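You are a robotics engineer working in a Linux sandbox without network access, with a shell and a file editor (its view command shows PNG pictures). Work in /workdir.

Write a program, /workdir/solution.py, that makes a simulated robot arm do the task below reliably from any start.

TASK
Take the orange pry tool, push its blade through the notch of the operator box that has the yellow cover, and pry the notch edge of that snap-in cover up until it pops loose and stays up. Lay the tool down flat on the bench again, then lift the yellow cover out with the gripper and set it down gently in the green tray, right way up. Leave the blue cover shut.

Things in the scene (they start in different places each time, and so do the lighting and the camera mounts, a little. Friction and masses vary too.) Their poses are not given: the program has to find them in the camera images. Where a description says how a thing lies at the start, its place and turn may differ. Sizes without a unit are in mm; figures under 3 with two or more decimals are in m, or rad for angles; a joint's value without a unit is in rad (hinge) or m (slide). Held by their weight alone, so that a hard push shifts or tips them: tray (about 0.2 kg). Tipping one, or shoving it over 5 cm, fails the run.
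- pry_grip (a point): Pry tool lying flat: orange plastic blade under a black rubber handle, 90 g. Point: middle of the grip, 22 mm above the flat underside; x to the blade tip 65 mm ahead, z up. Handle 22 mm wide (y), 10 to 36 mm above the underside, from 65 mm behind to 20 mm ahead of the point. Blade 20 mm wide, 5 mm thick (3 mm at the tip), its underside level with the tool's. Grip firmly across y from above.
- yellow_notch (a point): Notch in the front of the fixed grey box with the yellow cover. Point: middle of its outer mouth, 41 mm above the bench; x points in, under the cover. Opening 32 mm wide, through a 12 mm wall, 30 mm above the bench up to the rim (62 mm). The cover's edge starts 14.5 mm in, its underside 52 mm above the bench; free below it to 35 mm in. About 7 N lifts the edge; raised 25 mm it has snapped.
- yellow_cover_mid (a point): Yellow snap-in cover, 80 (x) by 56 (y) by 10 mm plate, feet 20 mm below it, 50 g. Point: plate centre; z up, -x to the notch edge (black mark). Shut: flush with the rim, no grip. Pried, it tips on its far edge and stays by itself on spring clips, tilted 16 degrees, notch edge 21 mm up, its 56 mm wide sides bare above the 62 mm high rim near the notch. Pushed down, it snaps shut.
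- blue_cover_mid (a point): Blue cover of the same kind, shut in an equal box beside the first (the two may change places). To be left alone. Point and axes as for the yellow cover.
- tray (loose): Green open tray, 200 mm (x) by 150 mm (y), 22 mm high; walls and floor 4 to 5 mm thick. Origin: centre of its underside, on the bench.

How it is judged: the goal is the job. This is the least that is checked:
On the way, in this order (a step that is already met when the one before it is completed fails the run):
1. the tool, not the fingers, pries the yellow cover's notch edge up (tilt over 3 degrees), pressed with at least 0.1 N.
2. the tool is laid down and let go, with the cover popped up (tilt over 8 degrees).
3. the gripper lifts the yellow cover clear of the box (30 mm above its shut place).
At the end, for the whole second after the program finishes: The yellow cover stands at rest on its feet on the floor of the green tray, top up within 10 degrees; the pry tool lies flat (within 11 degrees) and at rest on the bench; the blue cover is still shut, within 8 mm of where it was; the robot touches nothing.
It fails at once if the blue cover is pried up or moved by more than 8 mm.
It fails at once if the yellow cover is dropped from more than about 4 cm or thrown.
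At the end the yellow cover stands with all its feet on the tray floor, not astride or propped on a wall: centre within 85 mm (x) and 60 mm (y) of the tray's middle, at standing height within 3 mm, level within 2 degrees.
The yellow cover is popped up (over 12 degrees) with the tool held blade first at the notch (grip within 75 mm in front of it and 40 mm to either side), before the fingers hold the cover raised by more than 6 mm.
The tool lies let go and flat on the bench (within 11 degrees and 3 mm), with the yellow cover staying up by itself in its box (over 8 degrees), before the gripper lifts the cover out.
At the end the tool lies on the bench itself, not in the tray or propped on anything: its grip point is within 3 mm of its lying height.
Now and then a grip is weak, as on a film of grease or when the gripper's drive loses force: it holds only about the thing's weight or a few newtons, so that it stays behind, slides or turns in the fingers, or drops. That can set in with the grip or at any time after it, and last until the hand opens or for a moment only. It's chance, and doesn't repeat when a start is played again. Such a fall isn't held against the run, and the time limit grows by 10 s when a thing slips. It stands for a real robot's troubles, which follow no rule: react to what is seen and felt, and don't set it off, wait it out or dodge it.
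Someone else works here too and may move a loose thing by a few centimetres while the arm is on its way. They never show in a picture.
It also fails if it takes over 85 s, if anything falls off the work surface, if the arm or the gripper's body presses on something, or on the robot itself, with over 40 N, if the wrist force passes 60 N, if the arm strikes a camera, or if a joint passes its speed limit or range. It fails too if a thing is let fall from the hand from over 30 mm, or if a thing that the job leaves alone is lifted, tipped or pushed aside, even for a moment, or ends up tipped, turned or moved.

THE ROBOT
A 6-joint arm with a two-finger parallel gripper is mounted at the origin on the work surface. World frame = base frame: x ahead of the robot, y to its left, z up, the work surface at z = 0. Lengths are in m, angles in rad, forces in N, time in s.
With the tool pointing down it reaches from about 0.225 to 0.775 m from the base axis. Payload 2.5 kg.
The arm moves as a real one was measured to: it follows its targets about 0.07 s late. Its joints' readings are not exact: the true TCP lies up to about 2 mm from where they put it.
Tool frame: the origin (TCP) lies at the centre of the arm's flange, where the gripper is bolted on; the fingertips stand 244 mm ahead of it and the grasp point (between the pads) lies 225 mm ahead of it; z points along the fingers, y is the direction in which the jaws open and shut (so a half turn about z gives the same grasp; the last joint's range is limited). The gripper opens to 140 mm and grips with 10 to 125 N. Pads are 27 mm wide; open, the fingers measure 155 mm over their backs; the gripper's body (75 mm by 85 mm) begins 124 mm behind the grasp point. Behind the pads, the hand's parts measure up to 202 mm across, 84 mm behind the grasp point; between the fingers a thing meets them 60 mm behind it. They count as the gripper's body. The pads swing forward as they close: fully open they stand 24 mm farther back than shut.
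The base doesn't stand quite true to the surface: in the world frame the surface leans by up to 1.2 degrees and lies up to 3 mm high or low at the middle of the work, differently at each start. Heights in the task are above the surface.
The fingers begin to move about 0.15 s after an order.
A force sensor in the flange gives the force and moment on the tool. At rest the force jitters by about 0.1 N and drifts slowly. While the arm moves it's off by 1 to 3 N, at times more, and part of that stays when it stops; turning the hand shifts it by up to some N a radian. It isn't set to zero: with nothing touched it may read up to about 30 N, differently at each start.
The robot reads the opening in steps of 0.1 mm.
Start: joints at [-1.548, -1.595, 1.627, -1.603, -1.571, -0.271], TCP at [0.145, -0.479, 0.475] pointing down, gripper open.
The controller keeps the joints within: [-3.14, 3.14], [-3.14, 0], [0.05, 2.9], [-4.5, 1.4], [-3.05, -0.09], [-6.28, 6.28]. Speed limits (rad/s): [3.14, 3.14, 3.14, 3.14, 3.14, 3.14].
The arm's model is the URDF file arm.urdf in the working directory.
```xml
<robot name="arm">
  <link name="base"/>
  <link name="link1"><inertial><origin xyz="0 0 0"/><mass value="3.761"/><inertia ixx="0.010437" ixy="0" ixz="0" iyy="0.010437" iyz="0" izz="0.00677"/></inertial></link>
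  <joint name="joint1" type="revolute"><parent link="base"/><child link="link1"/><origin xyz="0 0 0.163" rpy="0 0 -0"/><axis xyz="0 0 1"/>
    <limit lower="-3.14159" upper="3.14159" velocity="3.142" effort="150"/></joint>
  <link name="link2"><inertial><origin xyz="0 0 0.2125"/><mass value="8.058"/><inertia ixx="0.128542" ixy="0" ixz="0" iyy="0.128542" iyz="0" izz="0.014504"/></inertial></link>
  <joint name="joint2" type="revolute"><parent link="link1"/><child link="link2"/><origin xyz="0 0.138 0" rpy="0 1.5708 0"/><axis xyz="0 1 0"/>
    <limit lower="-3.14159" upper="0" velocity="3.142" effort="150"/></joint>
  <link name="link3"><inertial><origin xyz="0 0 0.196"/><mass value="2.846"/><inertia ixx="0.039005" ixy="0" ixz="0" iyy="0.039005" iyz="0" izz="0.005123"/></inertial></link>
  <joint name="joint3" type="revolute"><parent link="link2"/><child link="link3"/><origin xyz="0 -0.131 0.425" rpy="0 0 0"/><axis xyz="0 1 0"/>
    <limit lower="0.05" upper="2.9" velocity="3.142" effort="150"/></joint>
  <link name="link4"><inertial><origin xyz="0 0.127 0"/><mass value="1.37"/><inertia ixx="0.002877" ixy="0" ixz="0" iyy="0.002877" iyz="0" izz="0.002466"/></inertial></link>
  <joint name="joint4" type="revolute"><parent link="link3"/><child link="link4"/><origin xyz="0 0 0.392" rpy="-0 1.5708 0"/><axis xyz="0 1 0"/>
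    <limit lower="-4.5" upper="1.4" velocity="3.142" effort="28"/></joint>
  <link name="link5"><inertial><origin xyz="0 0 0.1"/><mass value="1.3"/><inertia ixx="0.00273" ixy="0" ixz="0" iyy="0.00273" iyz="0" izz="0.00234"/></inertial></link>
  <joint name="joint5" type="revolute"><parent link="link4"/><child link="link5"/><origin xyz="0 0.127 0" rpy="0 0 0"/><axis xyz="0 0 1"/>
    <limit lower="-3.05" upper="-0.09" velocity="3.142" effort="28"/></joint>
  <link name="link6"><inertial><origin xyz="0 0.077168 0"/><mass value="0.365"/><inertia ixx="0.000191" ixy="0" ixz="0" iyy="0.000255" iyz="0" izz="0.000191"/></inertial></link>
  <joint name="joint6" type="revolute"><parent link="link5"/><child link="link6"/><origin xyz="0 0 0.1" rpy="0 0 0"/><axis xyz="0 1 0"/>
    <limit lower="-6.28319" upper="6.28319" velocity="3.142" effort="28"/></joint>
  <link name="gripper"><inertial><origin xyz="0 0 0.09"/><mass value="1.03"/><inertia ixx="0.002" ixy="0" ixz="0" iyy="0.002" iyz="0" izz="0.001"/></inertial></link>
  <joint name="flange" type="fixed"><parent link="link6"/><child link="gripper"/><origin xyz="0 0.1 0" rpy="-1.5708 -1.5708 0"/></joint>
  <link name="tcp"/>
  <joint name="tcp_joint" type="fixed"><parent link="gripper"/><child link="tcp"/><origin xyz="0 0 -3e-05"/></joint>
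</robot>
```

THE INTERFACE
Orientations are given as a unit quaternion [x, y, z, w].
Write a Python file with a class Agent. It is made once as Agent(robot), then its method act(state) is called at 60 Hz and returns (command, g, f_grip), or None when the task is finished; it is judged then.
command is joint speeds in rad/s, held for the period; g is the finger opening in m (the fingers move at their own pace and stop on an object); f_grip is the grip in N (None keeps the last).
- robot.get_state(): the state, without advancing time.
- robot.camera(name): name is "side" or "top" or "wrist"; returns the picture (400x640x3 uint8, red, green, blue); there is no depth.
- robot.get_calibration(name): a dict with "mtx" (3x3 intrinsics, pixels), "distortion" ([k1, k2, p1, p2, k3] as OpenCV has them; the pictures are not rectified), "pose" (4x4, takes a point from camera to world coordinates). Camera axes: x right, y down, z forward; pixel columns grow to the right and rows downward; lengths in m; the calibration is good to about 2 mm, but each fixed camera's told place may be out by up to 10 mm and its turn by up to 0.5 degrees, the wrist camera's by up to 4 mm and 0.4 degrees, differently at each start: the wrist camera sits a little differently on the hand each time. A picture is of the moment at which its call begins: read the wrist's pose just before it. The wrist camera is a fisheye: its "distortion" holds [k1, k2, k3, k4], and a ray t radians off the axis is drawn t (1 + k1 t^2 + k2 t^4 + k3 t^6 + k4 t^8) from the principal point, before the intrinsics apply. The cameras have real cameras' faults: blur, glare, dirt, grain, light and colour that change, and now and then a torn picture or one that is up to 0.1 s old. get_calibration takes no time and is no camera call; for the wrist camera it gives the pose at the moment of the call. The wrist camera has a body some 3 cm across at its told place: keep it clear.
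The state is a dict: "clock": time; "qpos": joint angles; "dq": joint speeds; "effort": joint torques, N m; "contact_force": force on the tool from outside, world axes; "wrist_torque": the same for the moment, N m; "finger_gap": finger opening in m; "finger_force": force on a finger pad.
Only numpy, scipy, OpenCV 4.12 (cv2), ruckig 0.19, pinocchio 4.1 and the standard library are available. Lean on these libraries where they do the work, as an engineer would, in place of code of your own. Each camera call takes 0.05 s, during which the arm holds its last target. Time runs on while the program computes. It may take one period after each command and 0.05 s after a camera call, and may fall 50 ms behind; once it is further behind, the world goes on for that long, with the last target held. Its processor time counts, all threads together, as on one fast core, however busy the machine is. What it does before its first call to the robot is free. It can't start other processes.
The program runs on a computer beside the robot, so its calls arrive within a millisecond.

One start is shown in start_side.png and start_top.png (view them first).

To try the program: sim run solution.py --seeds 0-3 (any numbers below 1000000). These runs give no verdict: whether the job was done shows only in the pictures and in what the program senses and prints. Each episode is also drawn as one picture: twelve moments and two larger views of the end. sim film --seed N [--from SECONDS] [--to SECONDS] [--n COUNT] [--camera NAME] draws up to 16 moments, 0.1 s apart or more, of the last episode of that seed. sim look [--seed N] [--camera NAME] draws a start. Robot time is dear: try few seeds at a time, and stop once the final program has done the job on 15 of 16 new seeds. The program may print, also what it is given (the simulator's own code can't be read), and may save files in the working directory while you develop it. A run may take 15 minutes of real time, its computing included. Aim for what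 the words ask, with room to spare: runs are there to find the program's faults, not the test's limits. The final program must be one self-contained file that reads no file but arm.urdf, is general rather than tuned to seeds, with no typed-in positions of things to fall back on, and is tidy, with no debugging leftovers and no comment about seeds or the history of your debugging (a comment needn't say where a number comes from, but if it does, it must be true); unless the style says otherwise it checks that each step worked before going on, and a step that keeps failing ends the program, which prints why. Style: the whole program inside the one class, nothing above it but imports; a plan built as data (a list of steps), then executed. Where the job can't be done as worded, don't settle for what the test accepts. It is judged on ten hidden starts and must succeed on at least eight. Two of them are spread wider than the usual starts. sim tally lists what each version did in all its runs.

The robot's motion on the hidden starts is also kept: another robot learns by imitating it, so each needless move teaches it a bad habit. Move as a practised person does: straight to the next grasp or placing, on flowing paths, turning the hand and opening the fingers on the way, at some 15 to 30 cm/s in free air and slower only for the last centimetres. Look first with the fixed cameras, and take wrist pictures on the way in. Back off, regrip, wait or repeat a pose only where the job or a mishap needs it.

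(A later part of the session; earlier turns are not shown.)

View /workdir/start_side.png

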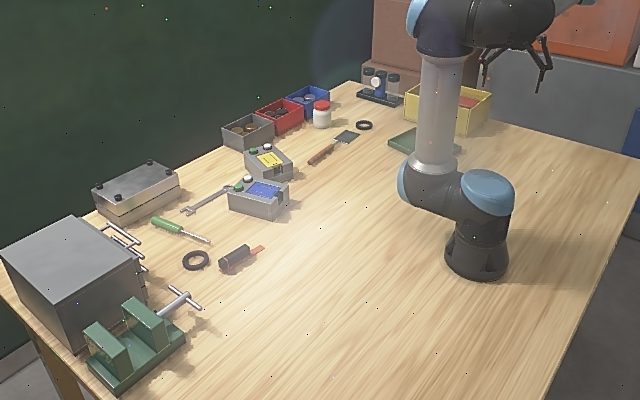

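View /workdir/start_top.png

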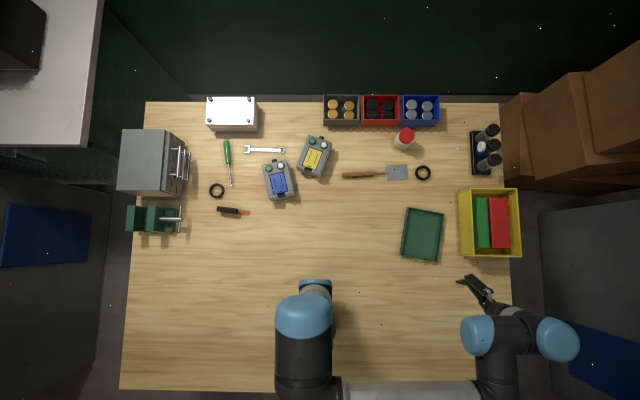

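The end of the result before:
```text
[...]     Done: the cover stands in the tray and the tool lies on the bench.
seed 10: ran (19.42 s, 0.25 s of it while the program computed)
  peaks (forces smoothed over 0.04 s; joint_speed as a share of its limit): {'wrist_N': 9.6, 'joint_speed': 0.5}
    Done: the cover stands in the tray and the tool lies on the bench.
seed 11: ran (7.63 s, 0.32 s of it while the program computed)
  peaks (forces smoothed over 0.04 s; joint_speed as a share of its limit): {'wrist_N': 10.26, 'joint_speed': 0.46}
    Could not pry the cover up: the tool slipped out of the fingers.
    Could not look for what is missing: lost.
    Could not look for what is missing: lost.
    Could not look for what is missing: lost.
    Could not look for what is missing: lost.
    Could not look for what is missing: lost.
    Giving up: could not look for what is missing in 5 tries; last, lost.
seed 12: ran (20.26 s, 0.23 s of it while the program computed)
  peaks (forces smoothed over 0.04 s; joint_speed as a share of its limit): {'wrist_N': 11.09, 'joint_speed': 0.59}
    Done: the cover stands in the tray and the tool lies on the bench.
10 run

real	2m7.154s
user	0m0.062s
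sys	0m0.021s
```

```bash
cd /workdir; for s in 9 11 8; do echo SEED $s; cat data/runs/s$s.txt; done; grep -h -e _check_held -e _check_cover -e _check_lies data/runs/s{3,4,5,6,7,10,12}.txt | cut -c1-110; python3 -c "
import pickle
L,P=pickle.load(open('data/runs/s11.pkl','rb'))
for l in L[-50:]:print('%.2f z%.1f gap %.1f F %.1f'%(l['clock'],l['hand'][2,3]*1e3,l['finger_gap']*1e3,l['finger_force']),l['contact_force'].round(1))"; sim film --seed 9 --from 4 --to 14 --n 12 --camera side; sim film --seed 11 --from 5 --to 7.5 --n 12 --camera wrist
```

```text
SEED 9
 0.00 == find the things
 0.02   _find_on_bench tool 0.81 0.63 0.56 0.46 0.31 0.28 0.23 0.18 -> [ 522.9  254.    22.  -129.5    0.    -0. ] | pic 3 z250 v0 156ms
 0.02   _find_on_bench yellow 0.89 0.35 0.34 0.29 -> [639.2   4.5  -0.   17.    0.   -0. ] | pic 3 z250 v0 72ms
 0.02   _find_on_bench blue 0.92 0.68 0.51 0.47 -> [464.3 -56.   -0.   33.8  -0.   -0. ] | pic 3 z250 v0 76ms
 0.02   _find_on_bench tray 0.96 0.61 0.58 0.48 -> [ 535.1 -275.1   -0.     8.7    0.    -0. ] | pic 3 z250 v0 40ms
 0.02 == pick up the tool
 3.36   _track tool 0.58 1.00 [ 510.1  252.1   18.7 -127.5   -0.     0. ] -> False | pic 4 z178 v27 22ms
 3.71   _track tool 0.84 0.75 [ 492.3  240.5   15.2 -129.    -0.    -0. ] -> False | pic 5 z159 v20 24ms
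 4.09   _track tool 0.89 0.84 [ 492.6  240.5   16.  -128.8   -0.1   -0. ] -> True | pic 6 z103 v15 24ms
 4.31   _track tool 0.87 0.86 [ 492.8  240.7   17.  -128.9   -0.1    0. ] -> True | pic 7 z69 v16 24ms
 5.41 == pry the cover up
 7.08   _check_held  1.00 [-0.2 -0.  -0.1  0.2 -0.4  0. ] -> None | pic 9 z132 v16 4ms
 7.08   _track yellow 0.87 0.51 [639.8  -3.4 -11.9  19.3  -1.   -1.6] -> False | pic 9 z132 v16 8ms
 7.54   _check_held  1.00 [-0.3  0.   0.2  0.2 -0.5 -0. ] -> None | pic 10 z134 v16 4ms
 7.54   _track yellow 0.87 0.98 [631.2   1.3   0.3  18.4  -0.1  -0.1] -> False | pic 10 z134 v16 16ms
 7.76   _check_held  1.00 [-0.4  0.2  0.6  0.2 -0.4  0. ] -> None | pic 11 z135 v18 4ms
 7.76   _track yellow 0.88 1.00 [630.8   1.    0.   18.5  -0.   -0.1] -> True | pic 11 z135 v18 8ms
 8.03   _check_held  1.00 [-0.3  0.2  0.3  0.2 -0.2  0. ] -> None | pic 12 z133 v7 4ms
 8.03   _track yellow 0.82 1.00 [630.7   1.1  -0.1  18.3  -0.   -0.4] -> True | pic 12 z133 v7 12ms
 9.89   _check_cover_tilt  1.00 [56.9 -0.4 68.6 -0.6 24.  -0.2] -> None | pic 13 z131 v0 4ms
 9.89   _check_held  0.72 [-0.3  0.1  0.3  0.3  0.   0. ] -> None | pic 13 z131 v0 4ms
 9.89 == lay the tool down
 9.89   _free_spot  None -> [512.7 101.8  22.   18.4  -0.    0. ] | pic 13 z131 v0 4ms
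11.32   _check_cover_tilt  0.90 [58.7 -3.2 61.1 -0.4 16.2 -0. ] -> None | pic 14 z108 v18 8ms
12.86   _check_lies tool 0.87 [-0.9 -0.2  0.2 -0.2  1.  -0.4] -> None | pic 15 z28 v0 4ms
12.86 == pick up the cover
14.06   _track cover 0.91 0.95 [685.1  18.   67.2  17.2  16.4  -0.4] -> False | pic 16 z134 v27 6ms
14.28   _track cover 0.87 0.97 [684.4  18.2  67.1  17.3  16.2  -0. ] -> True | pic 17 z129 v24 4ms
15.38 == set the cover in the tray
16.73   _check_held  0.84 [-0.   0.1 -1.   0.1  0.8  0. ] -> None | pic 19 z145 v28 7ms
16.73   _track tray 0.43 0.82 [ 528.2 -281.3   -6.8    7.1    0.     0. ] -> False | pic 19 z145 v28 9ms
17.06   _check_held  1.00 [ 0.  -0.2 -1.2  0.1 -0.   0. ] -> None | pic 20 z137 v30 4ms
17.06   _track tray 0.47 0.56 [ 530.3 -300.2   -4.8   -2.2    0.    -0. ] -> False | pic 20 z137 v30 12ms
17.41   _check_held  1.00 [ 0.3  0.1  0.2  0.1 -0.3 -0. ] -> None | pic 21 z92 v20 3ms
17.41   _track tray 0.44 0.96 [ 524.3 -279.2    0.6    9.2    0.2   -0.2] -> True | pic 21 z92 v20 8ms
18.69   _check_lies cover 1.00 [-0.   0.1 -1.5  0.7  0.3 -0.3] -> None | pic 22 z41 v0 4ms
18.69 == draw back and check
19.79   _check_lies cover 1.00 [ 0.4 -0.3 -0.6  0.7  0.   0.6] -> None | pic 23 z121 v0 4ms
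SEED 11
 0.00 == find the things
 0.02   _find_on_bench tool 0.89 0.67 0.50 0.49 0.41 0.40 0.34 0.18 -> [ 468.6  226.1   22.  -157.7    0.     0. ] | pic 3 z250 v0 154ms
 0.02   _find_on_bench yellow 0.82 0.39 0.33 0.24 -> [ 478.3 -122.3   -0.     5.7   -0.     0. ] | pic 3 z250 v0 98ms
 0.02   _find_on_bench blue 0.90 0.52 0.51 0.48 -> [515.1 133.6  -0.   -1.   -0.    0. ] | pic 3 z250 v0 104ms
 0.02   _find_on_bench tray 0.92 0.51 -> [ 494.2 -374.2   -0.    -3.2   -0.    -0. ] | pic 3 z250 v0 40ms
 0.02 == pick up the tool
 3.25   _track tool 0.70 0.88 [ 480.3  228.5   16.5 -157.8   -0.1    0.3] -> False | pic 4 z179 v27 28ms
 3.60   _track tool 0.93 0.75 [ 482.3  229.2   12.3 -157.2   -0.     0.1] -> True | pic 5 z157 v25 24ms
 3.98   _track tool 0.93 0.88 [ 482.5  228.3   12.8 -157.2    0.     0.1] -> True | pic 6 z101 v16 20ms
 4.20   _track tool 0.93 0.90 [ 482.6  228.2   13.5 -157.1   -0.1    0.2] -> True | pic 7 z66 v17 19ms
 5.30 == pry the cover up
 6.10 !! the tool slipped out of the fingers
 6.10 == look for what is missing
 6.12 !! lost
 6.12 == look for what is missing
 6.13 !! lost
 6.13 == look for what is missing
 6.15 !! lost
 6.15 == look for what is missing
 6.17 !! lost
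 6.17 == look for what is missing
 6.18 !! lost
SEED 8
 0.00 == find the things
 0.02   _find_on_bench tool 0.91 0.69 0.57 0.48 0.48 0.40 0.36 0.26 -> [413.1 315.4  22.  109.6   0.    0. ] | pic 3 z250 v0 194ms
 0.02   _find_on_bench yellow 0.84 0.35 0.33 0.32 -> [589.6  27.7   0.    0.8  -0.   -0. ] | pic 3 z250 v0 103ms
 0.02   _find_on_bench blue 0.92 0.57 0.49 0.48 -> [480.3 222.5  -0.    6.5  -0.    0. ] | pic 3 z250 v0 106ms
 0.02   _find_on_bench tray 0.93 0.54 -> [ 406.5 -368.8   -0.   168.7    0.    -0. ] | pic 3 z250 v0 36ms
 0.02 == pick up the tool
 3.93   _track tool 0.89 0.70 [411.1 319.6  16.4 110.8  -0.1   0.1] -> False | pic 4 z177 v24 20ms
 4.28   _track tool 0.89 0.75 [421.  331.3  18.3 110.7  -0.2  -0.1] -> False | pic 5 z156 v21 16ms
 4.67   _track tool 0.91 0.90 [421.1 330.4  19.2 110.4  -0.1  -0.1] -> True | pic 6 z107 v18 20ms
 4.88   _track tool 0.89 0.91 [421.  330.4  19.2 110.5  -0.1  -0. ] -> True | pic 7 z74 v16 20ms
 5.98 == pry the cover up
 7.57   _check_held  0.95 [-0.  -0.   0.2 -0.1 -1.  -0. ] -> None | pic 9 z128 v21 4ms
 7.57   _track yellow 0.86 0.82 [589.1  33.8   3.    1.1   0.2   0. ] -> False | pic 9 z128 v21 8ms
 8.03   _check_held  0.96 [-0.3 -0.1 -0.6 -0.2  0.4 -0. ] -> None | pic 10 z131 v20 4ms
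 8.03   _track yellow 0.87 0.59 [588.5  29.5  -2.2  -0.3   0.8  -0.2] -> False | pic 10 z131 v20 12ms
 8.28   _check_held  0.95 [-0.2 -0.1 -0.5 -0.1  0.2 -0. ] -> None | pic 11 z115 v19 4ms
 8.28   _track yellow 0.80 0.83 [585.9  32.6   3.8   0.3   0.4  -0.2] -> True | pic 11 z115 v19 12ms
 8.55   _check_held  0.96 [-0.3 -0.  -0.3 -0.1 -0.  -0. ] -> None | pic 12 z81 v13 4ms
 8.55   _track yellow 0.65 0.85 [586.8  33.6   1.3   1.1   0.5   0.4] -> True | pic 12 z81 v13 12ms
10.33   _check_cover_tilt  1.00 [59.2 -0.6 67.  -0.2 24.3 -0.2] -> None | pic 13 z105 v0 8ms
10.33   _check_held  0.97 [-7.4  0.   0.8 -0.2 -0.8 -0. ] -> None | pic 13 z105 v0 4ms
10.33 == lay the tool down
10.33   _free_spot  None -> [501.9  32.   24.3   0.9  -0.    0. ] | pic 13 z105 v0 4ms
10.82   _check_cover_tilt  1.00 [57.3 -0.5 63.8 -0.1 17.4 -0.1] -> None | pic 14 z105 v12 8ms
12.63   _check_lies tool 0.92 [ 0.  -0.5  0.2 -0.5 -1.  -0.5] -> None | pic 15 z28 v0 4ms
12.63 == pick up the cover
13.60   _track cover 0.92 1.00 [644.8  33.9  69.2   0.7  16.3  -0. ] -> False | pic 16 z135 v20 4ms
13.83   _track cover 0.92 0.97 [644.4  33.5  69.1   0.8  16.1   0. ] -> True | pic 17 z130 v24 8ms
14.92 == set the cover in the tray
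16.75   _check_held  0.81 [-0.3 -0.3 -8.  -0.3  6.9  0. ] -> None | pic 19 z145 v28 4ms
16.75   _track tray 0.43 0.39 [ 414.  -365.6  -10.6  162.7    0.1    0.2] -> False | pic 19 z145 v28 8ms
17.08   _check_held  0.84 [-0.7  0.1 -7.   0.   4.6  0. ] -> None | pic 20 z144 v26 4ms
17.08   _track tray 0.45 0.86 [ 405.1 -363.6    1.   169.4    0.     0. ] -> False | pic 20 z144 v26 12ms
17.43   _check_held  0.84 [-0.7  0.2 -6.8  0.1  4.5  0. ] -> None | pic 21 z99 v17 3ms
17.43   _track tray 0.43 0.95 [ 404.9 -363.1    0.7  169.3   -0.2    0.1] -> True | pic 21 z99 v17 8ms
18.22   _check_lies cover 1.00 [-2.6  0.1 -7.8  0.   1.   1.7] -> None | pic 22 z50 v0 4ms
18.22 == draw back and check
19.32   _check_lies cover 0.95 [-1.7 -0.4 -4.7  0.3 -1.2 -0.1] -> None | pic 23 z130 v0 4ms
 7.66   _check_held  0.93 [-0.1 -0.1  0.2  0.1 -0.5  0. ] -> None | pic 9 z128 v22 0ms
 8.11   _check_held  0.92 [-0.1 -0.1  0.2  0.2 -0.4  0. ] -> None | pic 10 z127 v22 0ms
 8.36   _check_held  0.90 [ 0.2 -0.   0.7  0.3 -1.3  0. ] -> None | pic 11 z118 v18 3ms
 8.64   _check_held  0.93 [ 0.   0.   0.7  0.3 -0.9  0. ] -> None | pic 12 z78 v16 5ms
10.41   _check_cover_tilt  1.00 [56.9  0.9 69.7  0.  24.2 -0.1] -> None | pic 13 z103 v0 7ms
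10.41   _check_held  0.84 [-5.2 -0.   0.4  0.   0.3  0. ] -> None | pic 13 z103 v0 8ms
11.09   _check_cover_tilt  0.89 [53.5  1.2 67.9  0.1 15.4 -0.1] -> None | pic 14 z99 v13 8ms
12.71   _check_lies tool 0.89 [-0.1 -0.4 -1.1  0.4 -1.9  0.3] -> None | pic 15 z27 v0 4ms
16.98   _check_held  0.93 [ 0.1  0.1  0.1  0.1 -0.1 -0. ] -> None | pic 19 z145 v28 0ms
17.31   _check_held  0.98 [ 0.   0.  -0.7 -0.1 -0.2 -0. ] -> None | pic 20 z144 v26 0ms
17.68   _check_held  1.00 [ 0.1  0.1 -0.1 -0.  -0.1 -0. ] -> None | pic 21 z95 v18 4ms
17.86   _check_held  1.00 [ 0.1  0.2  0.1 -0.   0.  -0. ] -> None | pic 22 z65 v19 8ms
18.94   _check_lies cover 1.00 [-0.6  0.1  0.5 -0.  -0.2 -0.1] -> None | pic 23 z32 v0 4ms
20.04   _check_lies cover 0.97 [-0.9 -0.2  0.5 -0.  -0.6 -0.4] -> None | pic 24 z112 v0 4ms
 8.51   _check_held  0.93 [-0.2 -0.1 -0.3  0.  -0.4 -0. ] -> None | pic 9 z128 v18 4ms
 8.97   _check_held  0.92 [-0.2 -0.1 -0.3  0.  -0.4 -0. ] -> None | pic 10 z131 v18 4ms
 9.22   _check_held  0.93 [-0.2 -0.1 -0.2  0.  -0.5 -0. ] -> None | pic 11 z120 v15 4ms
 9.51   _check_held  0.93 [-0.2 -0.  -0.3 -0.  -0.2 -0. ] -> None | pic 12 z81 v16 4ms
11.28   _check_cover_tilt  0.99 [58.6 -0.2 67.3 -0.4 23.9 -0.2] -> None | pic 13 z106 v0 4ms
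11.28   _check_held  0.90 [-0.5 -0.1 -0.4 -0.2  0.2 -0. ] -> None | pic 13 z106 v0 4ms
11.76   _check_cover_tilt  1.00 [56.6  0.2 64.4 -0.5 17.8 -0.1] -> None | pic 14 z106 v12 8ms
13.43   _check_lies tool 0.89 [ 0.3 -0.4  0.3 -0.4  0.7 -0.9] -> None | pic 15 z31 v0 4ms
17.18   _check_held  0.91 [ 0.  -0.  -1.8  0.1  0.9 -0. ] -> None | pic 19 z145 v28 4ms
17.51   _check_held  1.00 [ 0.1  0.3 -0.4  0.1  0.2 -0. ] -> None | pic 20 z148 v25 4ms
17.86   _check_held  1.00 [ 0.1  0.3 -0.2  0.1  0.1 -0. ] -> None | pic 21 z100 v18 4ms
18.04   _check_held  1.00 [ 0.1  0.3 -0.   0.1  0.2 -0. ] -> None | pic 22 z73 v18 4ms
18.21   _check_held  1.00 [ 0.1  0.3 -0.   0.1  0.2 -0. ] -> None | pic 23 z68 v4 4ms
19.18   _check_lies cover 1.00 [-0.1  0.1 -0.7  0.2 -0.1 -0.3] -> None | pic 24 z43 v0 0ms
20.27   _check_lies cover 0.97 [-0.  -0.   0.4  0.4  0.4 -0.5] -> None | pic 25 z123 v0 4ms
 7.42   _check_held  0.94 [-0.2  0.1  0.1  0.1 -0.8 -0. ] -> None | pic 9 z128 v10 4ms
 7.88   _check_held  0.92 [-0.1  0.  -0.4  0.  -0.2 -0. ] -> None | pic 10 z128 v10 4ms
 8.13   _check_held  0.92 [-0.1  0.  -0.4  0.1 -0.1 -0. ] -> None | pic 11 z116 v9 4ms
 8.42   _check_held  0.93 [-0.1  0.  -0.3  0.1  0.1 -0. ] -> None | pic 12 z79 v15 8ms
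10.18   _check_cover_tilt  1.00 [58.3  0.1 69.8  0.8 24.5  0.1] -> None | pic 13 z104 v0 8ms
10.18   _check_held  0.86 [-0.7  0.  -0.6 -0.   0.8 -0. ] -> None | pic 13 z104 v0 4ms
10.67   _check_cover_tilt  1.00 [56.2  0.5 66.3  0.8 16.9  0.1] -> None | pic 14 z104 v12 4ms
12.43   _check_lies tool 0.86 [-0.2 -0.6  0.7  0.4 -0.1  0.6] -> None | pic 15 z28 v0 4ms
16.20   _check_held  1.00 [ 0.1  0.1 -0.5 -0.  -0.5  0. ] -> None | pic 19 z145 v28 4ms
16.53   _check_held  1.00 [ 0.1  0.3  0.1 -0.  -0.5  0. ] -> None | pic 20 z138 v26 4ms
16.88   _check_held  1.00 [ 0.1  0.1  0.2  0.1 -0.3  0. ] -> None | pic 21 z90 v18 0ms
17.97   _check_lies cover 1.00 [-0.4 -0.1 -0.7  0.  -0.4  0.7] -> None | pic 22 z33 v0 4ms
19.07   _check_lies cover 0.97 [-0.2 -0.3 -0.3  0.  -0.5  0.2] -> None | pic 23 z113 v0 4ms
 8.96   _check_held  0.90 [ 0.1  0.1  0.3  0.  -0.8  0. ] -> None | pic 9 z128 v22 4ms
 9.43   _check_held  0.93 [ 0.1  0.1  0.1 -0.  -0.8 -0. ] -> None | pic 10 z131 v22 4ms
 9.68   _check_held  0.92 [ 0.   0.1 -0.  -0.1 -0.7 -0. ] -> None | pic 11 z118 v19 8ms
 9.94   _check_held  0.93 [ 0.   0.1  0.1 -0.1 -0.3  0. ] -> None | pic 12 z77 v18 4ms
11.72   _check_cover_tilt  1.00 [56.2  0.3 69.4 -0.2 23.3 -0.2] -> None | pic 13 z104 v0 4ms
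11.72   _check_held  0.80 [-3.  -0.  -0.4 -0.2  0.9 -0. ] -> None | pic 13 z104 v0 4ms
12.21   _check_cover_tilt  0.99 [54.4  0.5 66.8 -0.4 17.6 -0.1] -> None | pic 14 z104 v12 8ms
13.56   _check_lies tool 0.91 [-0.1 -0.3 -0.8  0.2  0.1  0.3] -> None | pic 15 z34 v0 8ms
17.26   _check_held  0.98 [ 0.   0.3 -0.9 -0.1  0.5  0. ] -> None | pic 19 z145 v28 4ms
17.59   _check_held  1.00 [ 0.1 -0.   0.2  0.3  0.1  0. ] -> None | pic 20 z141 v24 1ms
17.94   _check_held  1.00 [-0.   0.2  0.1  0.2 -0.   0. ] -> None | pic 21 z95 v22 4ms
18.12   _check_held  1.00 [0.  0.2 0.4 0.2 0.2 0. ] -> None | pic 22 z70 v20 4ms
18.31   _check_held  1.00 [0.  0.2 0.3 0.1 0.4 0. ] -> None | pic 23 z67 v4 4ms
18.48   _check_held  1.00 [0.  0.1 0.2 0.1 0.4 0. ] -> None | pic 24 z67 v6 0ms
18.66   _check_held  1.00 [0.  0.2 0.3 0.1 0.2 0. ] -> None | pic 25 z67 v12 0ms
18.84   _check_held  1.00 [ 0.1  0.2  0.8 -0.   0.   0. ] -> None | pic 26 z66 v13 0ms
20.27   _check_lies cover 1.00 [-0.4  0.3  0.3  0.6  0.5  0.1] -> None | pic 27 z39 v0 8ms
21.38   _check_lies cover 0.97 [-0.6  0.   0.8  0.4  0.4 -0.2] -> None | pic 28 z119 v0 4ms
 6.83   _check_held  0.93 [ 0.   0.1  0.2  0.1 -0.2  0. ] -> None | pic 9 z128 v22 4ms
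 7.30   _check_held  0.91 [ 0.4  0.1  0.7  0.1 -1.2  0. ] -> None | pic 10 z137 v23 4ms
 7.55   _check_held  0.93 [ 0.1  0.   0.2  0.1 -0.3  0. ] -> None | pic 11 z124 v20 6ms
 7.83   _check_held  0.92 [ 0.4  0.   0.8  0.2 -1.   0. ] -> None | pic 12 z83 v16 4ms
 9.60   _check_cover_tilt  0.92 [55.9 -0.1 70.5 -0.3 22.6 -0.1] -> None | pic 13 z108 v0 4ms
 9.60   _check_held  0.83 [-4.3 -0.1 -0.5 -0.1  1.4 -0. ] -> None | pic 13 z108 v0 8ms
10.27   _check_cover_tilt  1.00 [53.6  0.5 68.3 -0.3 15.6 -0.1] -> None | pic 14 z105 v13 7ms
11.88   _check_lies tool 0.90 [ 0.  -0.2  0.6 -0.5 -1.8  0.4] -> None | pic 15 z32 v0 4ms
16.70   _check_held  0.98 [-0.   0.1 -1.3 -0.1  0.2  0. ] -> None | pic 19 z145 v28 4ms
17.03   _check_held  1.00 [-0.1 -0.  -0.4 -0.   0.1  0. ] -> None | pic 20 z144 v26 8ms
17.40   _check_held  1.00 [-0.1  0.2 -0.2 -0.   0.1  0. ] -> None | pic 21 z91 v19 4ms
18.33   _check_lies cover 1.00 [-2.   0.1 -2.  -0.4 -0.   1.3] -> None | pic 22 z36 v0 4ms
19.43   _check_lies cover 1.00 [-2.  -0.3 -1.2 -0.3  0.1  0.5] -> None | pic 23 z116 v0 4ms
 6.75   _check_held  0.95 [-0.1  0.1 -0.2 -0.   0.   0. ] -> None | pic 9 z128 v26 4ms
 7.22   _check_held  0.95 [-0.   0.1 -0.3  0.   0.3  0. ] -> None | pic 10 z129 v26 8ms
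 7.47   _check_held  0.96 [ 0.   0.1 -0.2  0.   0.3  0. ] -> None | pic 11 z118 v20 4ms
 7.75   _check_held  0.96 [-0.1  0.1 -0.2  0.   0.3  0. ] -> None | pic 12 z80 v15 3ms
 9.52   _check_cover_tilt  1.00 [58.7  0.3 68.   0.  24.3 -0.2] -> None | pic 13 z105 v0 8ms
 9.52   _check_held  0.84 [-4.4  0.1 -0.  -0.   0.8  0. ] -> None | pic 13 z105 v0 0ms
10.00   _check_cover_tilt  1.00 [56.8  0.5 65.1  0.1 17.8 -0.1] -> None | pic 14 z105 v12 4ms
11.70   _check_lies tool 0.85 [-0.3 -0.6  0.1 -0.4  0.   0.4] -> None | pic 15 z30 v0 4ms
15.02   _check_held  1.00 [ 0.  -0.  -0.9 -0.1  0.4  0. ] -> None | pic 19 z145 v28 0ms
15.37   _check_held  1.00 [0.2 0.1 0.6 0.1 0.1 0. ] -> None | pic 20 z143 v26 0ms
15.70   _check_held  1.00 [ 0.2  0.2  0.5 -0.1  0.   0. ] -> None | pic 21 z96 v18 4ms
16.82   _check_lies cover 1.00 [ 0.   0.1 -0.7 -0.2  0.9  0.4] -> None | pic 22 z37 v0 8ms
17.92   _check_lies cover 0.97 [ 0.2 -0.  -0.1 -0.2  0.2 -0.1] -> None | pic 23 z117 v0 4ms
 6.49   _check_held  0.94 [-0.2  0.  -0.2  0.  -0.5 -0. ] -> None | pic 9 z128 v15 4ms
 6.96   _check_held  0.93 [-0.1  0.  -0.1  0.  -0.5 -0. ] -> None | pic 10 z134 v23 4ms
 7.19   _check_held  0.94 [-0.1  0.  -0.3  0.  -0.4 -0. ] -> None | pic 11 z120 v22 4ms
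 7.47   _check_held  0.94 [-0.3  0.   0.   0.1 -0.5 -0. ] -> None | pic 12 z78 v15 4ms
 9.26   _check_cover_tilt  1.00 [55.9  0.3 70.9 -0.6 22.5 -0.3] -> None | pic 13 z102 v0 8ms
 9.26   _check_held  0.82 [-3.8 -0.  -0.4 -0.2  0.8 -0. ] -> None | pic 13 z102 v0 0ms
 9.74   _check_cover_tilt  0.94 [53.8  0.6 67.3 -0.5 15.6 -0.3] -> None | pic 14 z102 v12 8ms
11.51   _check_lies tool 0.92 [ 0.2 -0.5  0.2 -0.6 -0.4  0. ] -> None | pic 15 z26 v0 4ms
15.78   _check_held  0.78 [ 0.2 -0.3 -1.2  0.2  0.6  0. ] -> None | pic 19 z145 v28 4ms
16.11   _check_held  1.00 [ 0.2 -0.2 -0.2 -0.1 -0.1 -0. ] -> None | pic 20 z140 v32 4ms
16.46   _check_held  1.00 [ 0.1 -0.  -0.3  0.1 -0.1 -0. ] -> None | pic 21 z103 v13 4ms
17.66   _check_lies cover 1.00 [-0.6 -0.1 -0.4  0.2 -1.7 -0.4] -> None | pic 22 z43 v0 4ms
18.76   _check_lies cover 0.99 [-0.6 -0.3  0.1  0.1 -0.6 -0.5] -> None | pic 23 z123 v0 4ms
5.37 z22.8 gap 18.0 F 97.6 [-7.   5.   5.1]
5.38 z22.8 gap 18.0 F 97.6 [-6.8  4.9  5. ]
5.40 z22.8 gap 18.0 F 97.6 [-6.6  5.   4.7]
5.42 z22.8 gap 18.0 F 98.4 [-6.   4.6  3.2]
5.43 z22.8 gap 18.0 F 98.3 [-5.8  4.5  1.9]
5.45 z22.8 gap 18.0 F 98.1 [-4.8  5.   0.2]
5.47 z22.9 gap 18.0 F 97.9 [-5.5  5.2 -1.9]
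5.48 z22.9 gap 19.7 F 52.7 [-5.7  5.4 -3.5]
5.50 z23.0 gap 20.8 F 29.4 [-6.   5.3 -3.8]
5.52 z23.3 gap 21.3 F 16.9 [-5.7  5.5 -3.6]
5.53 z23.6 gap 21.5 F 11.0 [-5.8  5.5 -3.5]
5.55 z24.2 gap 21.6 F 8.5 [-5.8  5.6 -3.9]
5.57 z25.0 gap 21.7 F 7.6 [-5.7  5.3 -4.2]
5.58 z25.9 gap 21.7 F 7.2 [-5.9  5.  -3.8]
5.60 z27.0 gap 21.7 F 6.9 [-5.9  4.9 -4.1]
5.62 z28.3 gap 21.7 F 6.7 [-5.7  5.5 -4.1]
5.63 z29.9 gap 21.7 F 6.4 [-6.   5.4 -4.4]
5.65 z31.6 gap 21.7 F 6.1 [-5.6  5.4 -4.7]
5.67 z33.5 gap 21.7 F 5.8 [-6.2  5.1 -4.7]
5.68 z35.6 gap 21.7 F 5.5 [-6.   4.9 -4.9]
5.70 z38.0 gap 21.7 F 5.2 [-6.4  4.3 -4.3]
5.72 z40.5 gap 21.7 F 4.9 [-6.3  4.4 -4. ]
5.73 z43.1 gap 21.7 F 4.5 [-6.4  4.6 -3.9]
5.75 z46.0 gap 21.6 F 4.1 [-6.3  4.7 -3.6]
5.77 z49.0 gap 21.6 F 3.4 [-6.3  4.3 -3.7]
5.78 z52.1 gap 21.0 F 0.3 [-6.4  4.7 -3.7]
5.80 z55.3 gap 14.5 F 0.0 [-5.6  4.  -3.4]
5.82 z58.6 gap 7.7 F 0.0 [-6.   4.3 -3.1]
5.83 z61.9 gap 2.5 F 0.0 [-5.8  4.7 -2.8]
5.85 z65.3 gap 0.7 F 0.0 [-5.7  4.4 -2.4]
5.87 z68.6 gap 0.2 F 0.0 [-5.2  4.7 -2.2]
5.88 z72.0 gap 0.1 F 0.0 [-5.3  4.3 -2.6]
5.90 z75.3 gap 0.0 F 0.0 [-5.4  5.4 -2.2]
5.92 z78.7 gap 0.0 F 0.0 [-5.4  5.4 -2.7]
5.93 z81.9 gap 0.0 F 0.0 [-5.3  5.2 -1.7]
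5.95 z85.1 gap 0.0 F 0.0 [-5.4  4.9 -2.2]
5.97 z88.1 gap 0.0 F 0.0 [-5.9  5.1 -1.9]
5.98 z90.9 gap 0.0 F 0.0 [-6.4  5.3 -1.7]
6.00 z93.4 gap 0.0 F 0.0 [-5.8  5.3 -1.5]
6.02 z95.7 gap 0.0 F 0.0 [-5.9  5.  -1.8]
6.03 z97.7 gap 0.0 F 0.0 [-6.   4.7 -1.9]
6.05 z99.3 gap 0.0 F 0.0 [-5.9  5.  -1.3]
6.07 z100.7 gap 0.0 F 0.0 [-5.8  5.1 -0.7]
6.08 z101.9 gap 0.0 F 0.0 [-6.5  5.5 -1. ]
6.10 z102.7 gap 0.0 F 0.0 [-6.5  4.8 -1.1]
6.12 z103.3 gap 0.0 F 0.0 [-6.3  5.  -1.4]
6.13 z103.6 gap 0.0 F 0.0 [-6.3  5.5 -1.5]
6.15 z103.8 gap 0.0 F 0.0 [-6.   5.4 -1.7]
6.17 z103.9 gap 0.0 F 0.0 [-5.9  5.2 -2.1]
6.18 z103.9 gap 0.0 F 0.0 [-6.1  5.2 -2.6]
picture: /workdir/pics/part_0_9.png
picture: /workdir/pics/part_1_11.png
```

View /workdir/pics/part_0_9.png

View /workdir/pics/part_1_11.png

```bash
cd /workdir; grep -h "_track tray" data/runs/s{3,4,6,8,9}.txt; python3 -c "
import pickle,numpy as np,cv2
L,P=pickle.load(open('data/runs/s8.pkl','rb'))
for l in [l for l in L if 14.7<l['clock']<18.3][::4]:print('%.2f z%.1f gap %.1f F %.1f'%(l['clock'],l['hand'][2,3]*1e3,l['finger_gap']*1e3,l['finger_force']),l['contact_force'].round(1))
I=[P[i]['im'] for i in (18,19,21)]
L,P=pickle.load(open('data/runs/s6.pkl','rb'));I+=[P[i]['im'] for i in (19,21,23)]
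L,P=pickle.load(open('data/runs/s4.pkl','rb'));I+=[P[i]['im'] for i in (19,21,22)]
cv2.imwrite('/tmp/z.png',np.vstack([np.hstack(I[i*3:i*3+3]) for i in range(3)])[:,:,::-1])"
```

View /tmp/z.png

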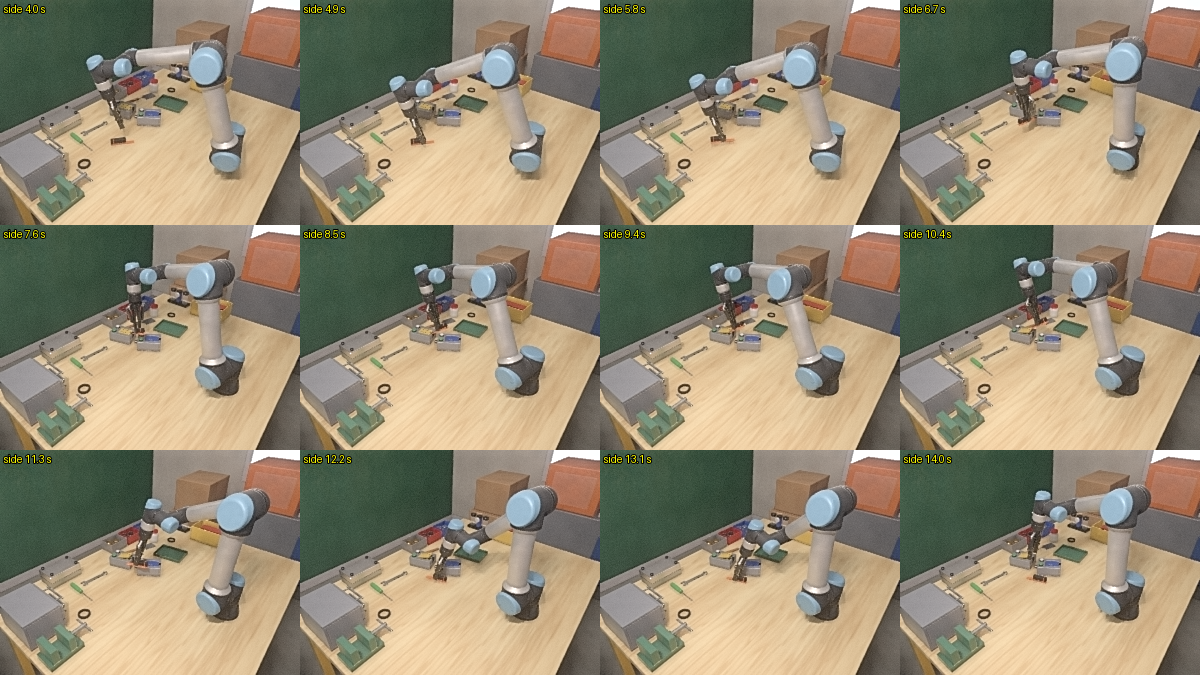

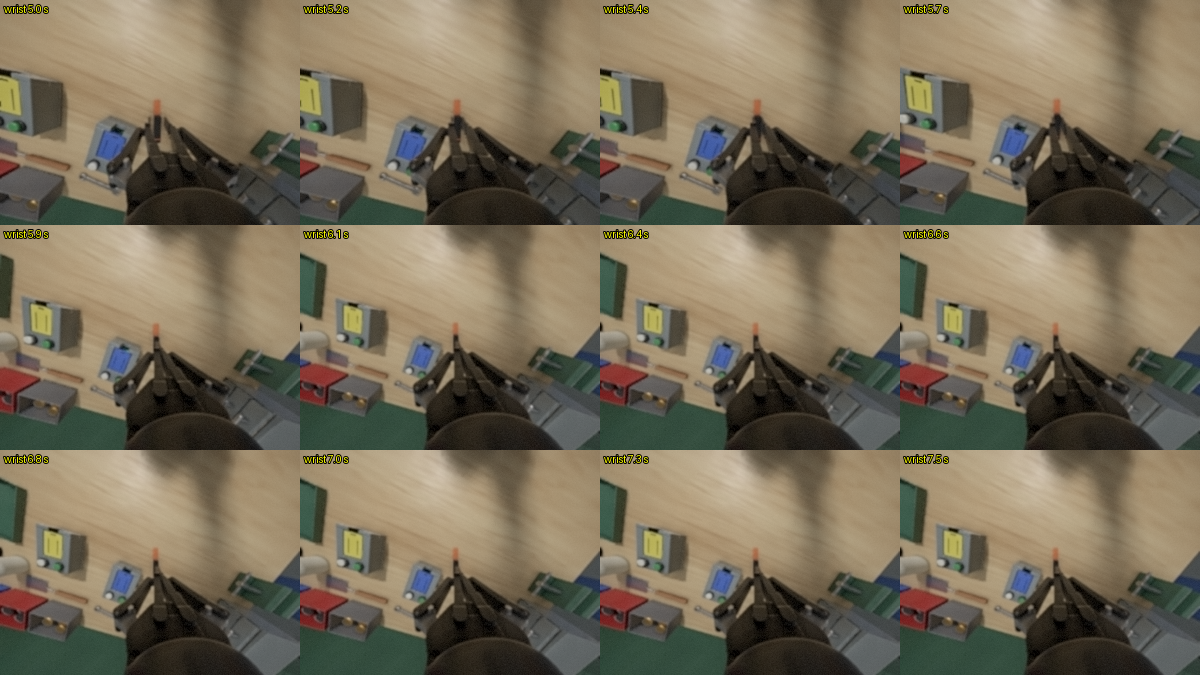

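```text
16.98   _track tray 0.37 0.26 [ 428.5 -275.5   -0.3    1.7   -0.    -0. ] -> False | pic 19 z145 v28 12ms
17.31   _track tray 0.41 0.34 [ 423.7 -316.6  -15.3   -7.1    0.     0. ] -> False | pic 20 z144 v26 12ms
17.68   _track tray 0.36 0.98 [ 420.6 -272.5   -5.9    9.3    0.1   -0.1] -> False | pic 21 z95 v18 12ms
17.86   _track tray 0.39 0.95 [ 420.8 -272.4   -5.8    9.5    0.1   -0. ] -> True | pic 22 z65 v19 12ms
17.18   _track tray 0.67 1.00 [ 505.7 -361.5    4.7    0.4    0.1   -0. ] -> False | pic 19 z145 v28 10ms
17.51   _track tray 0.38 1.00 [ 504.9 -360.5    3.5    0.1    0.1   -0. ] -> True | pic 20 z148 v25 16ms
17.86   _track tray 0.40 0.46 [ 579.  -358.     1.5    2.6    0.1    0. ] -> False | pic 21 z100 v18 8ms
18.04   _track tray 0.42 0.40 [ 578.  -358.1    1.7    2.3    0.1   -0. ] -> False | pic 22 z73 v18 8ms
18.21   _track tray 0.42 1.00 [ 504.7 -360.2    3.5    0.6    0.2   -0. ] -> True | pic 23 z68 v4 12ms
17.26   _track tray 0.57 0.61 [ 597.4 -374.3   -3.1    7.4   -0.     0. ] -> False | pic 19 z145 v28 12ms
17.59   _track tray 0.45 0.47 [ 606.9 -370.9   -2.3    8.    -0.     0.1] -> False | pic 20 z141 v24 11ms
17.94   _track tray 0.37 1.00 [ 514.6 -381.3    1.4    6.5    0.3    0.1] -> False | pic 21 z95 v22 8ms
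18.12   _track tray 0.35 0.69 [ 518.5 -384.3    2.2    9.1   -0.    -0. ] -> False | pic 22 z70 v20 16ms
18.31   _track tray 0.35 0.44 [ 586.6 -372.1   -2.     8.1    0.1    0. ] -> False | pic 23 z67 v4 16ms
18.48   _track tray 0.36 0.30 [ 585.1 -379.7    5.7   -0.2    0.    -0. ] -> False | pic 24 z67 v6 12ms
18.66   _track tray 0.35 0.74 [ 531.  -379.5    1.     6.7    0.2    0. ] -> False | pic 25 z67 v12 12ms
18.84   _track tray 0.42 1.00 [ 514.1 -381.2    1.1    6.6    0.3    0.1] -> True | pic 26 z66 v13 12ms
16.75   _track tray 0.43 0.39 [ 414.  -365.6  -10.6  162.7    0.1    0.2] -> False | pic 19 z145 v28 8ms
17.08   _track tray 0.45 0.86 [ 405.1 -363.6    1.   169.4    0.     0. ] -> False | pic 20 z144 v26 12ms
17.43   _track tray 0.43 0.95 [ 404.9 -363.1    0.7  169.3   -0.2    0.1] -> True | pic 21 z99 v17 8ms
16.73   _track tray 0.43 0.82 [ 528.2 -281.3   -6.8    7.1    0.     0. ] -> False | pic 19 z145 v28 9ms
17.06   _track tray 0.47 0.56 [ 530.3 -300.2   -4.8   -2.2    0.    -0. ] -> False | pic 20 z137 v30 12ms
17.41   _track tray 0.44 0.96 [ 524.3 -279.2    0.6    9.2    0.2   -0.2] -> True | pic 21 z92 v20 8ms
14.72 z84.7 gap 76.0 F 0.0 [10.2  0.7  3.8]
14.78 z84.7 gap 73.7 F 0.0 [10.4  1.1  3.2]
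14.85 z84.8 gap 57.9 F 0.0 [10.1  0.8  3.3]
14.92 z85.0 gap 53.8 F 42.1 [9.7 1.9 6.5]
15.03 z85.0 gap 53.8 F 42.1 [10.1  2.2  5.8]
15.10 z85.2 gap 53.8 F 41.9 [10.5  1.3  3.4]
15.17 z86.6 gap 53.8 F 41.8 [10.5  0.9  2.2]
15.23 z90.7 gap 53.8 F 41.8 [10.   0.8  1.8]
15.30 z98.0 gap 53.8 F 41.8 [9.7 1.1 1.3]
15.37 z108.3 gap 53.8 F 41.8 [10.1  1.1  1.2]
15.43 z120.6 gap 53.8 F 41.8 [10.   1.9  3. ]
15.50 z132.0 gap 53.8 F 41.8 [10.7  2.3  4.7]
15.57 z140.0 gap 53.8 F 41.8 [10.9  2.5  4.2]
15.63 z144.2 gap 53.8 F 41.8 [11.1  2.1  4.8]
15.70 z145.2 gap 53.8 F 41.8 [11.5  1.3  3.7]
15.77 z145.0 gap 53.8 F 41.8 [11.6  0.5  2. ]
15.83 z144.9 gap 53.8 F 41.8 [10.1  0.3  3.1]
15.90 z144.9 gap 53.8 F 41.8 [10.8  0.2  3.5]
15.97 z145.0 gap 53.8 F 41.8 [9.6 0.1 2. ]
16.03 z145.0 gap 53.8 F 41.8 [9.6 0.3 3.5]
16.10 z145.0 gap 53.8 F 41.8 [9.  1.7 3. ]
16.17 z145.0 gap 53.8 F 41.8 [10.6  1.1  2.8]
16.23 z145.0 gap 53.8 F 41.8 [9.9 0.4 3.7]
16.30 z145.0 gap 53.8 F 41.8 [9.  0.9 3.5]
16.37 z145.0 gap 53.8 F 41.8 [10.4  1.2  3.7]
16.43 z145.0 gap 53.8 F 41.8 [9.3 1.4 2.8]
16.50 z145.0 gap 53.8 F 41.8 [9.4 1.4 3.1]
16.57 z145.0 gap 55.5 F 7.4 [ 9.  -0.1  4.1]
16.63 z145.0 gap 53.2 F 46.9 [8.8 0.8 3.7]
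16.70 z145.0 gap 53.2 F 46.9 [9.5 1.6 4. ]
16.82 z144.9 gap 53.2 F 46.9 [ 5.6 -5.   4.4]
16.88 z145.0 gap 53.2 F 46.9 [9.9 1.5 4.1]
16.95 z145.0 gap 53.2 F 46.9 [9.5 1.5 4.6]
17.02 z145.0 gap 53.2 F 46.9 [9.4 0.3 5.4]
17.08 z144.9 gap 53.2 F 46.9 [8.7 1.  5. ]
17.20 z142.3 gap 53.2 F 46.9 [9.5 0.8 5.3]
17.27 z137.2 gap 53.2 F 46.9 [ 8.5 -0.3  6. ]
17.33 z129.5 gap 53.2 F 46.9 [8.3 0.2 6.1]
17.40 z119.3 gap 53.2 F 46.9 [9.  1.4 5.1]
17.52 z98.9 gap 53.2 F 46.9 [8.  1.2 8.3]
17.58 z87.2 gap 53.2 F 46.9 [7.8 0.5 4.3]
17.65 z75.7 gap 53.2 F 46.9 [8.7 0.8 4.9]
17.72 z66.9 gap 53.2 F 46.9 [8.9 1.1 4. ]
17.78 z60.2 gap 53.2 F 46.9 [8.6 1.  4.2]
17.85 z54.2 gap 53.2 F 46.9 [9.1 1.1 4.5]
17.92 z49.1 gap 53.3 F 48.3 [ 5.7  0.7 19.8]
17.98 z49.7 gap 53.3 F 47.4 [10.1  0.7  8.6]
18.05 z50.2 gap 53.3 F 47.3 [9.3 0.9 5.9]
18.12 z50.2 gap 63.2 F 0.0 [8.8 0.7 5. ]
18.18 z50.1 gap 69.9 F 0.0 [9.1 0.9 4.9]
```

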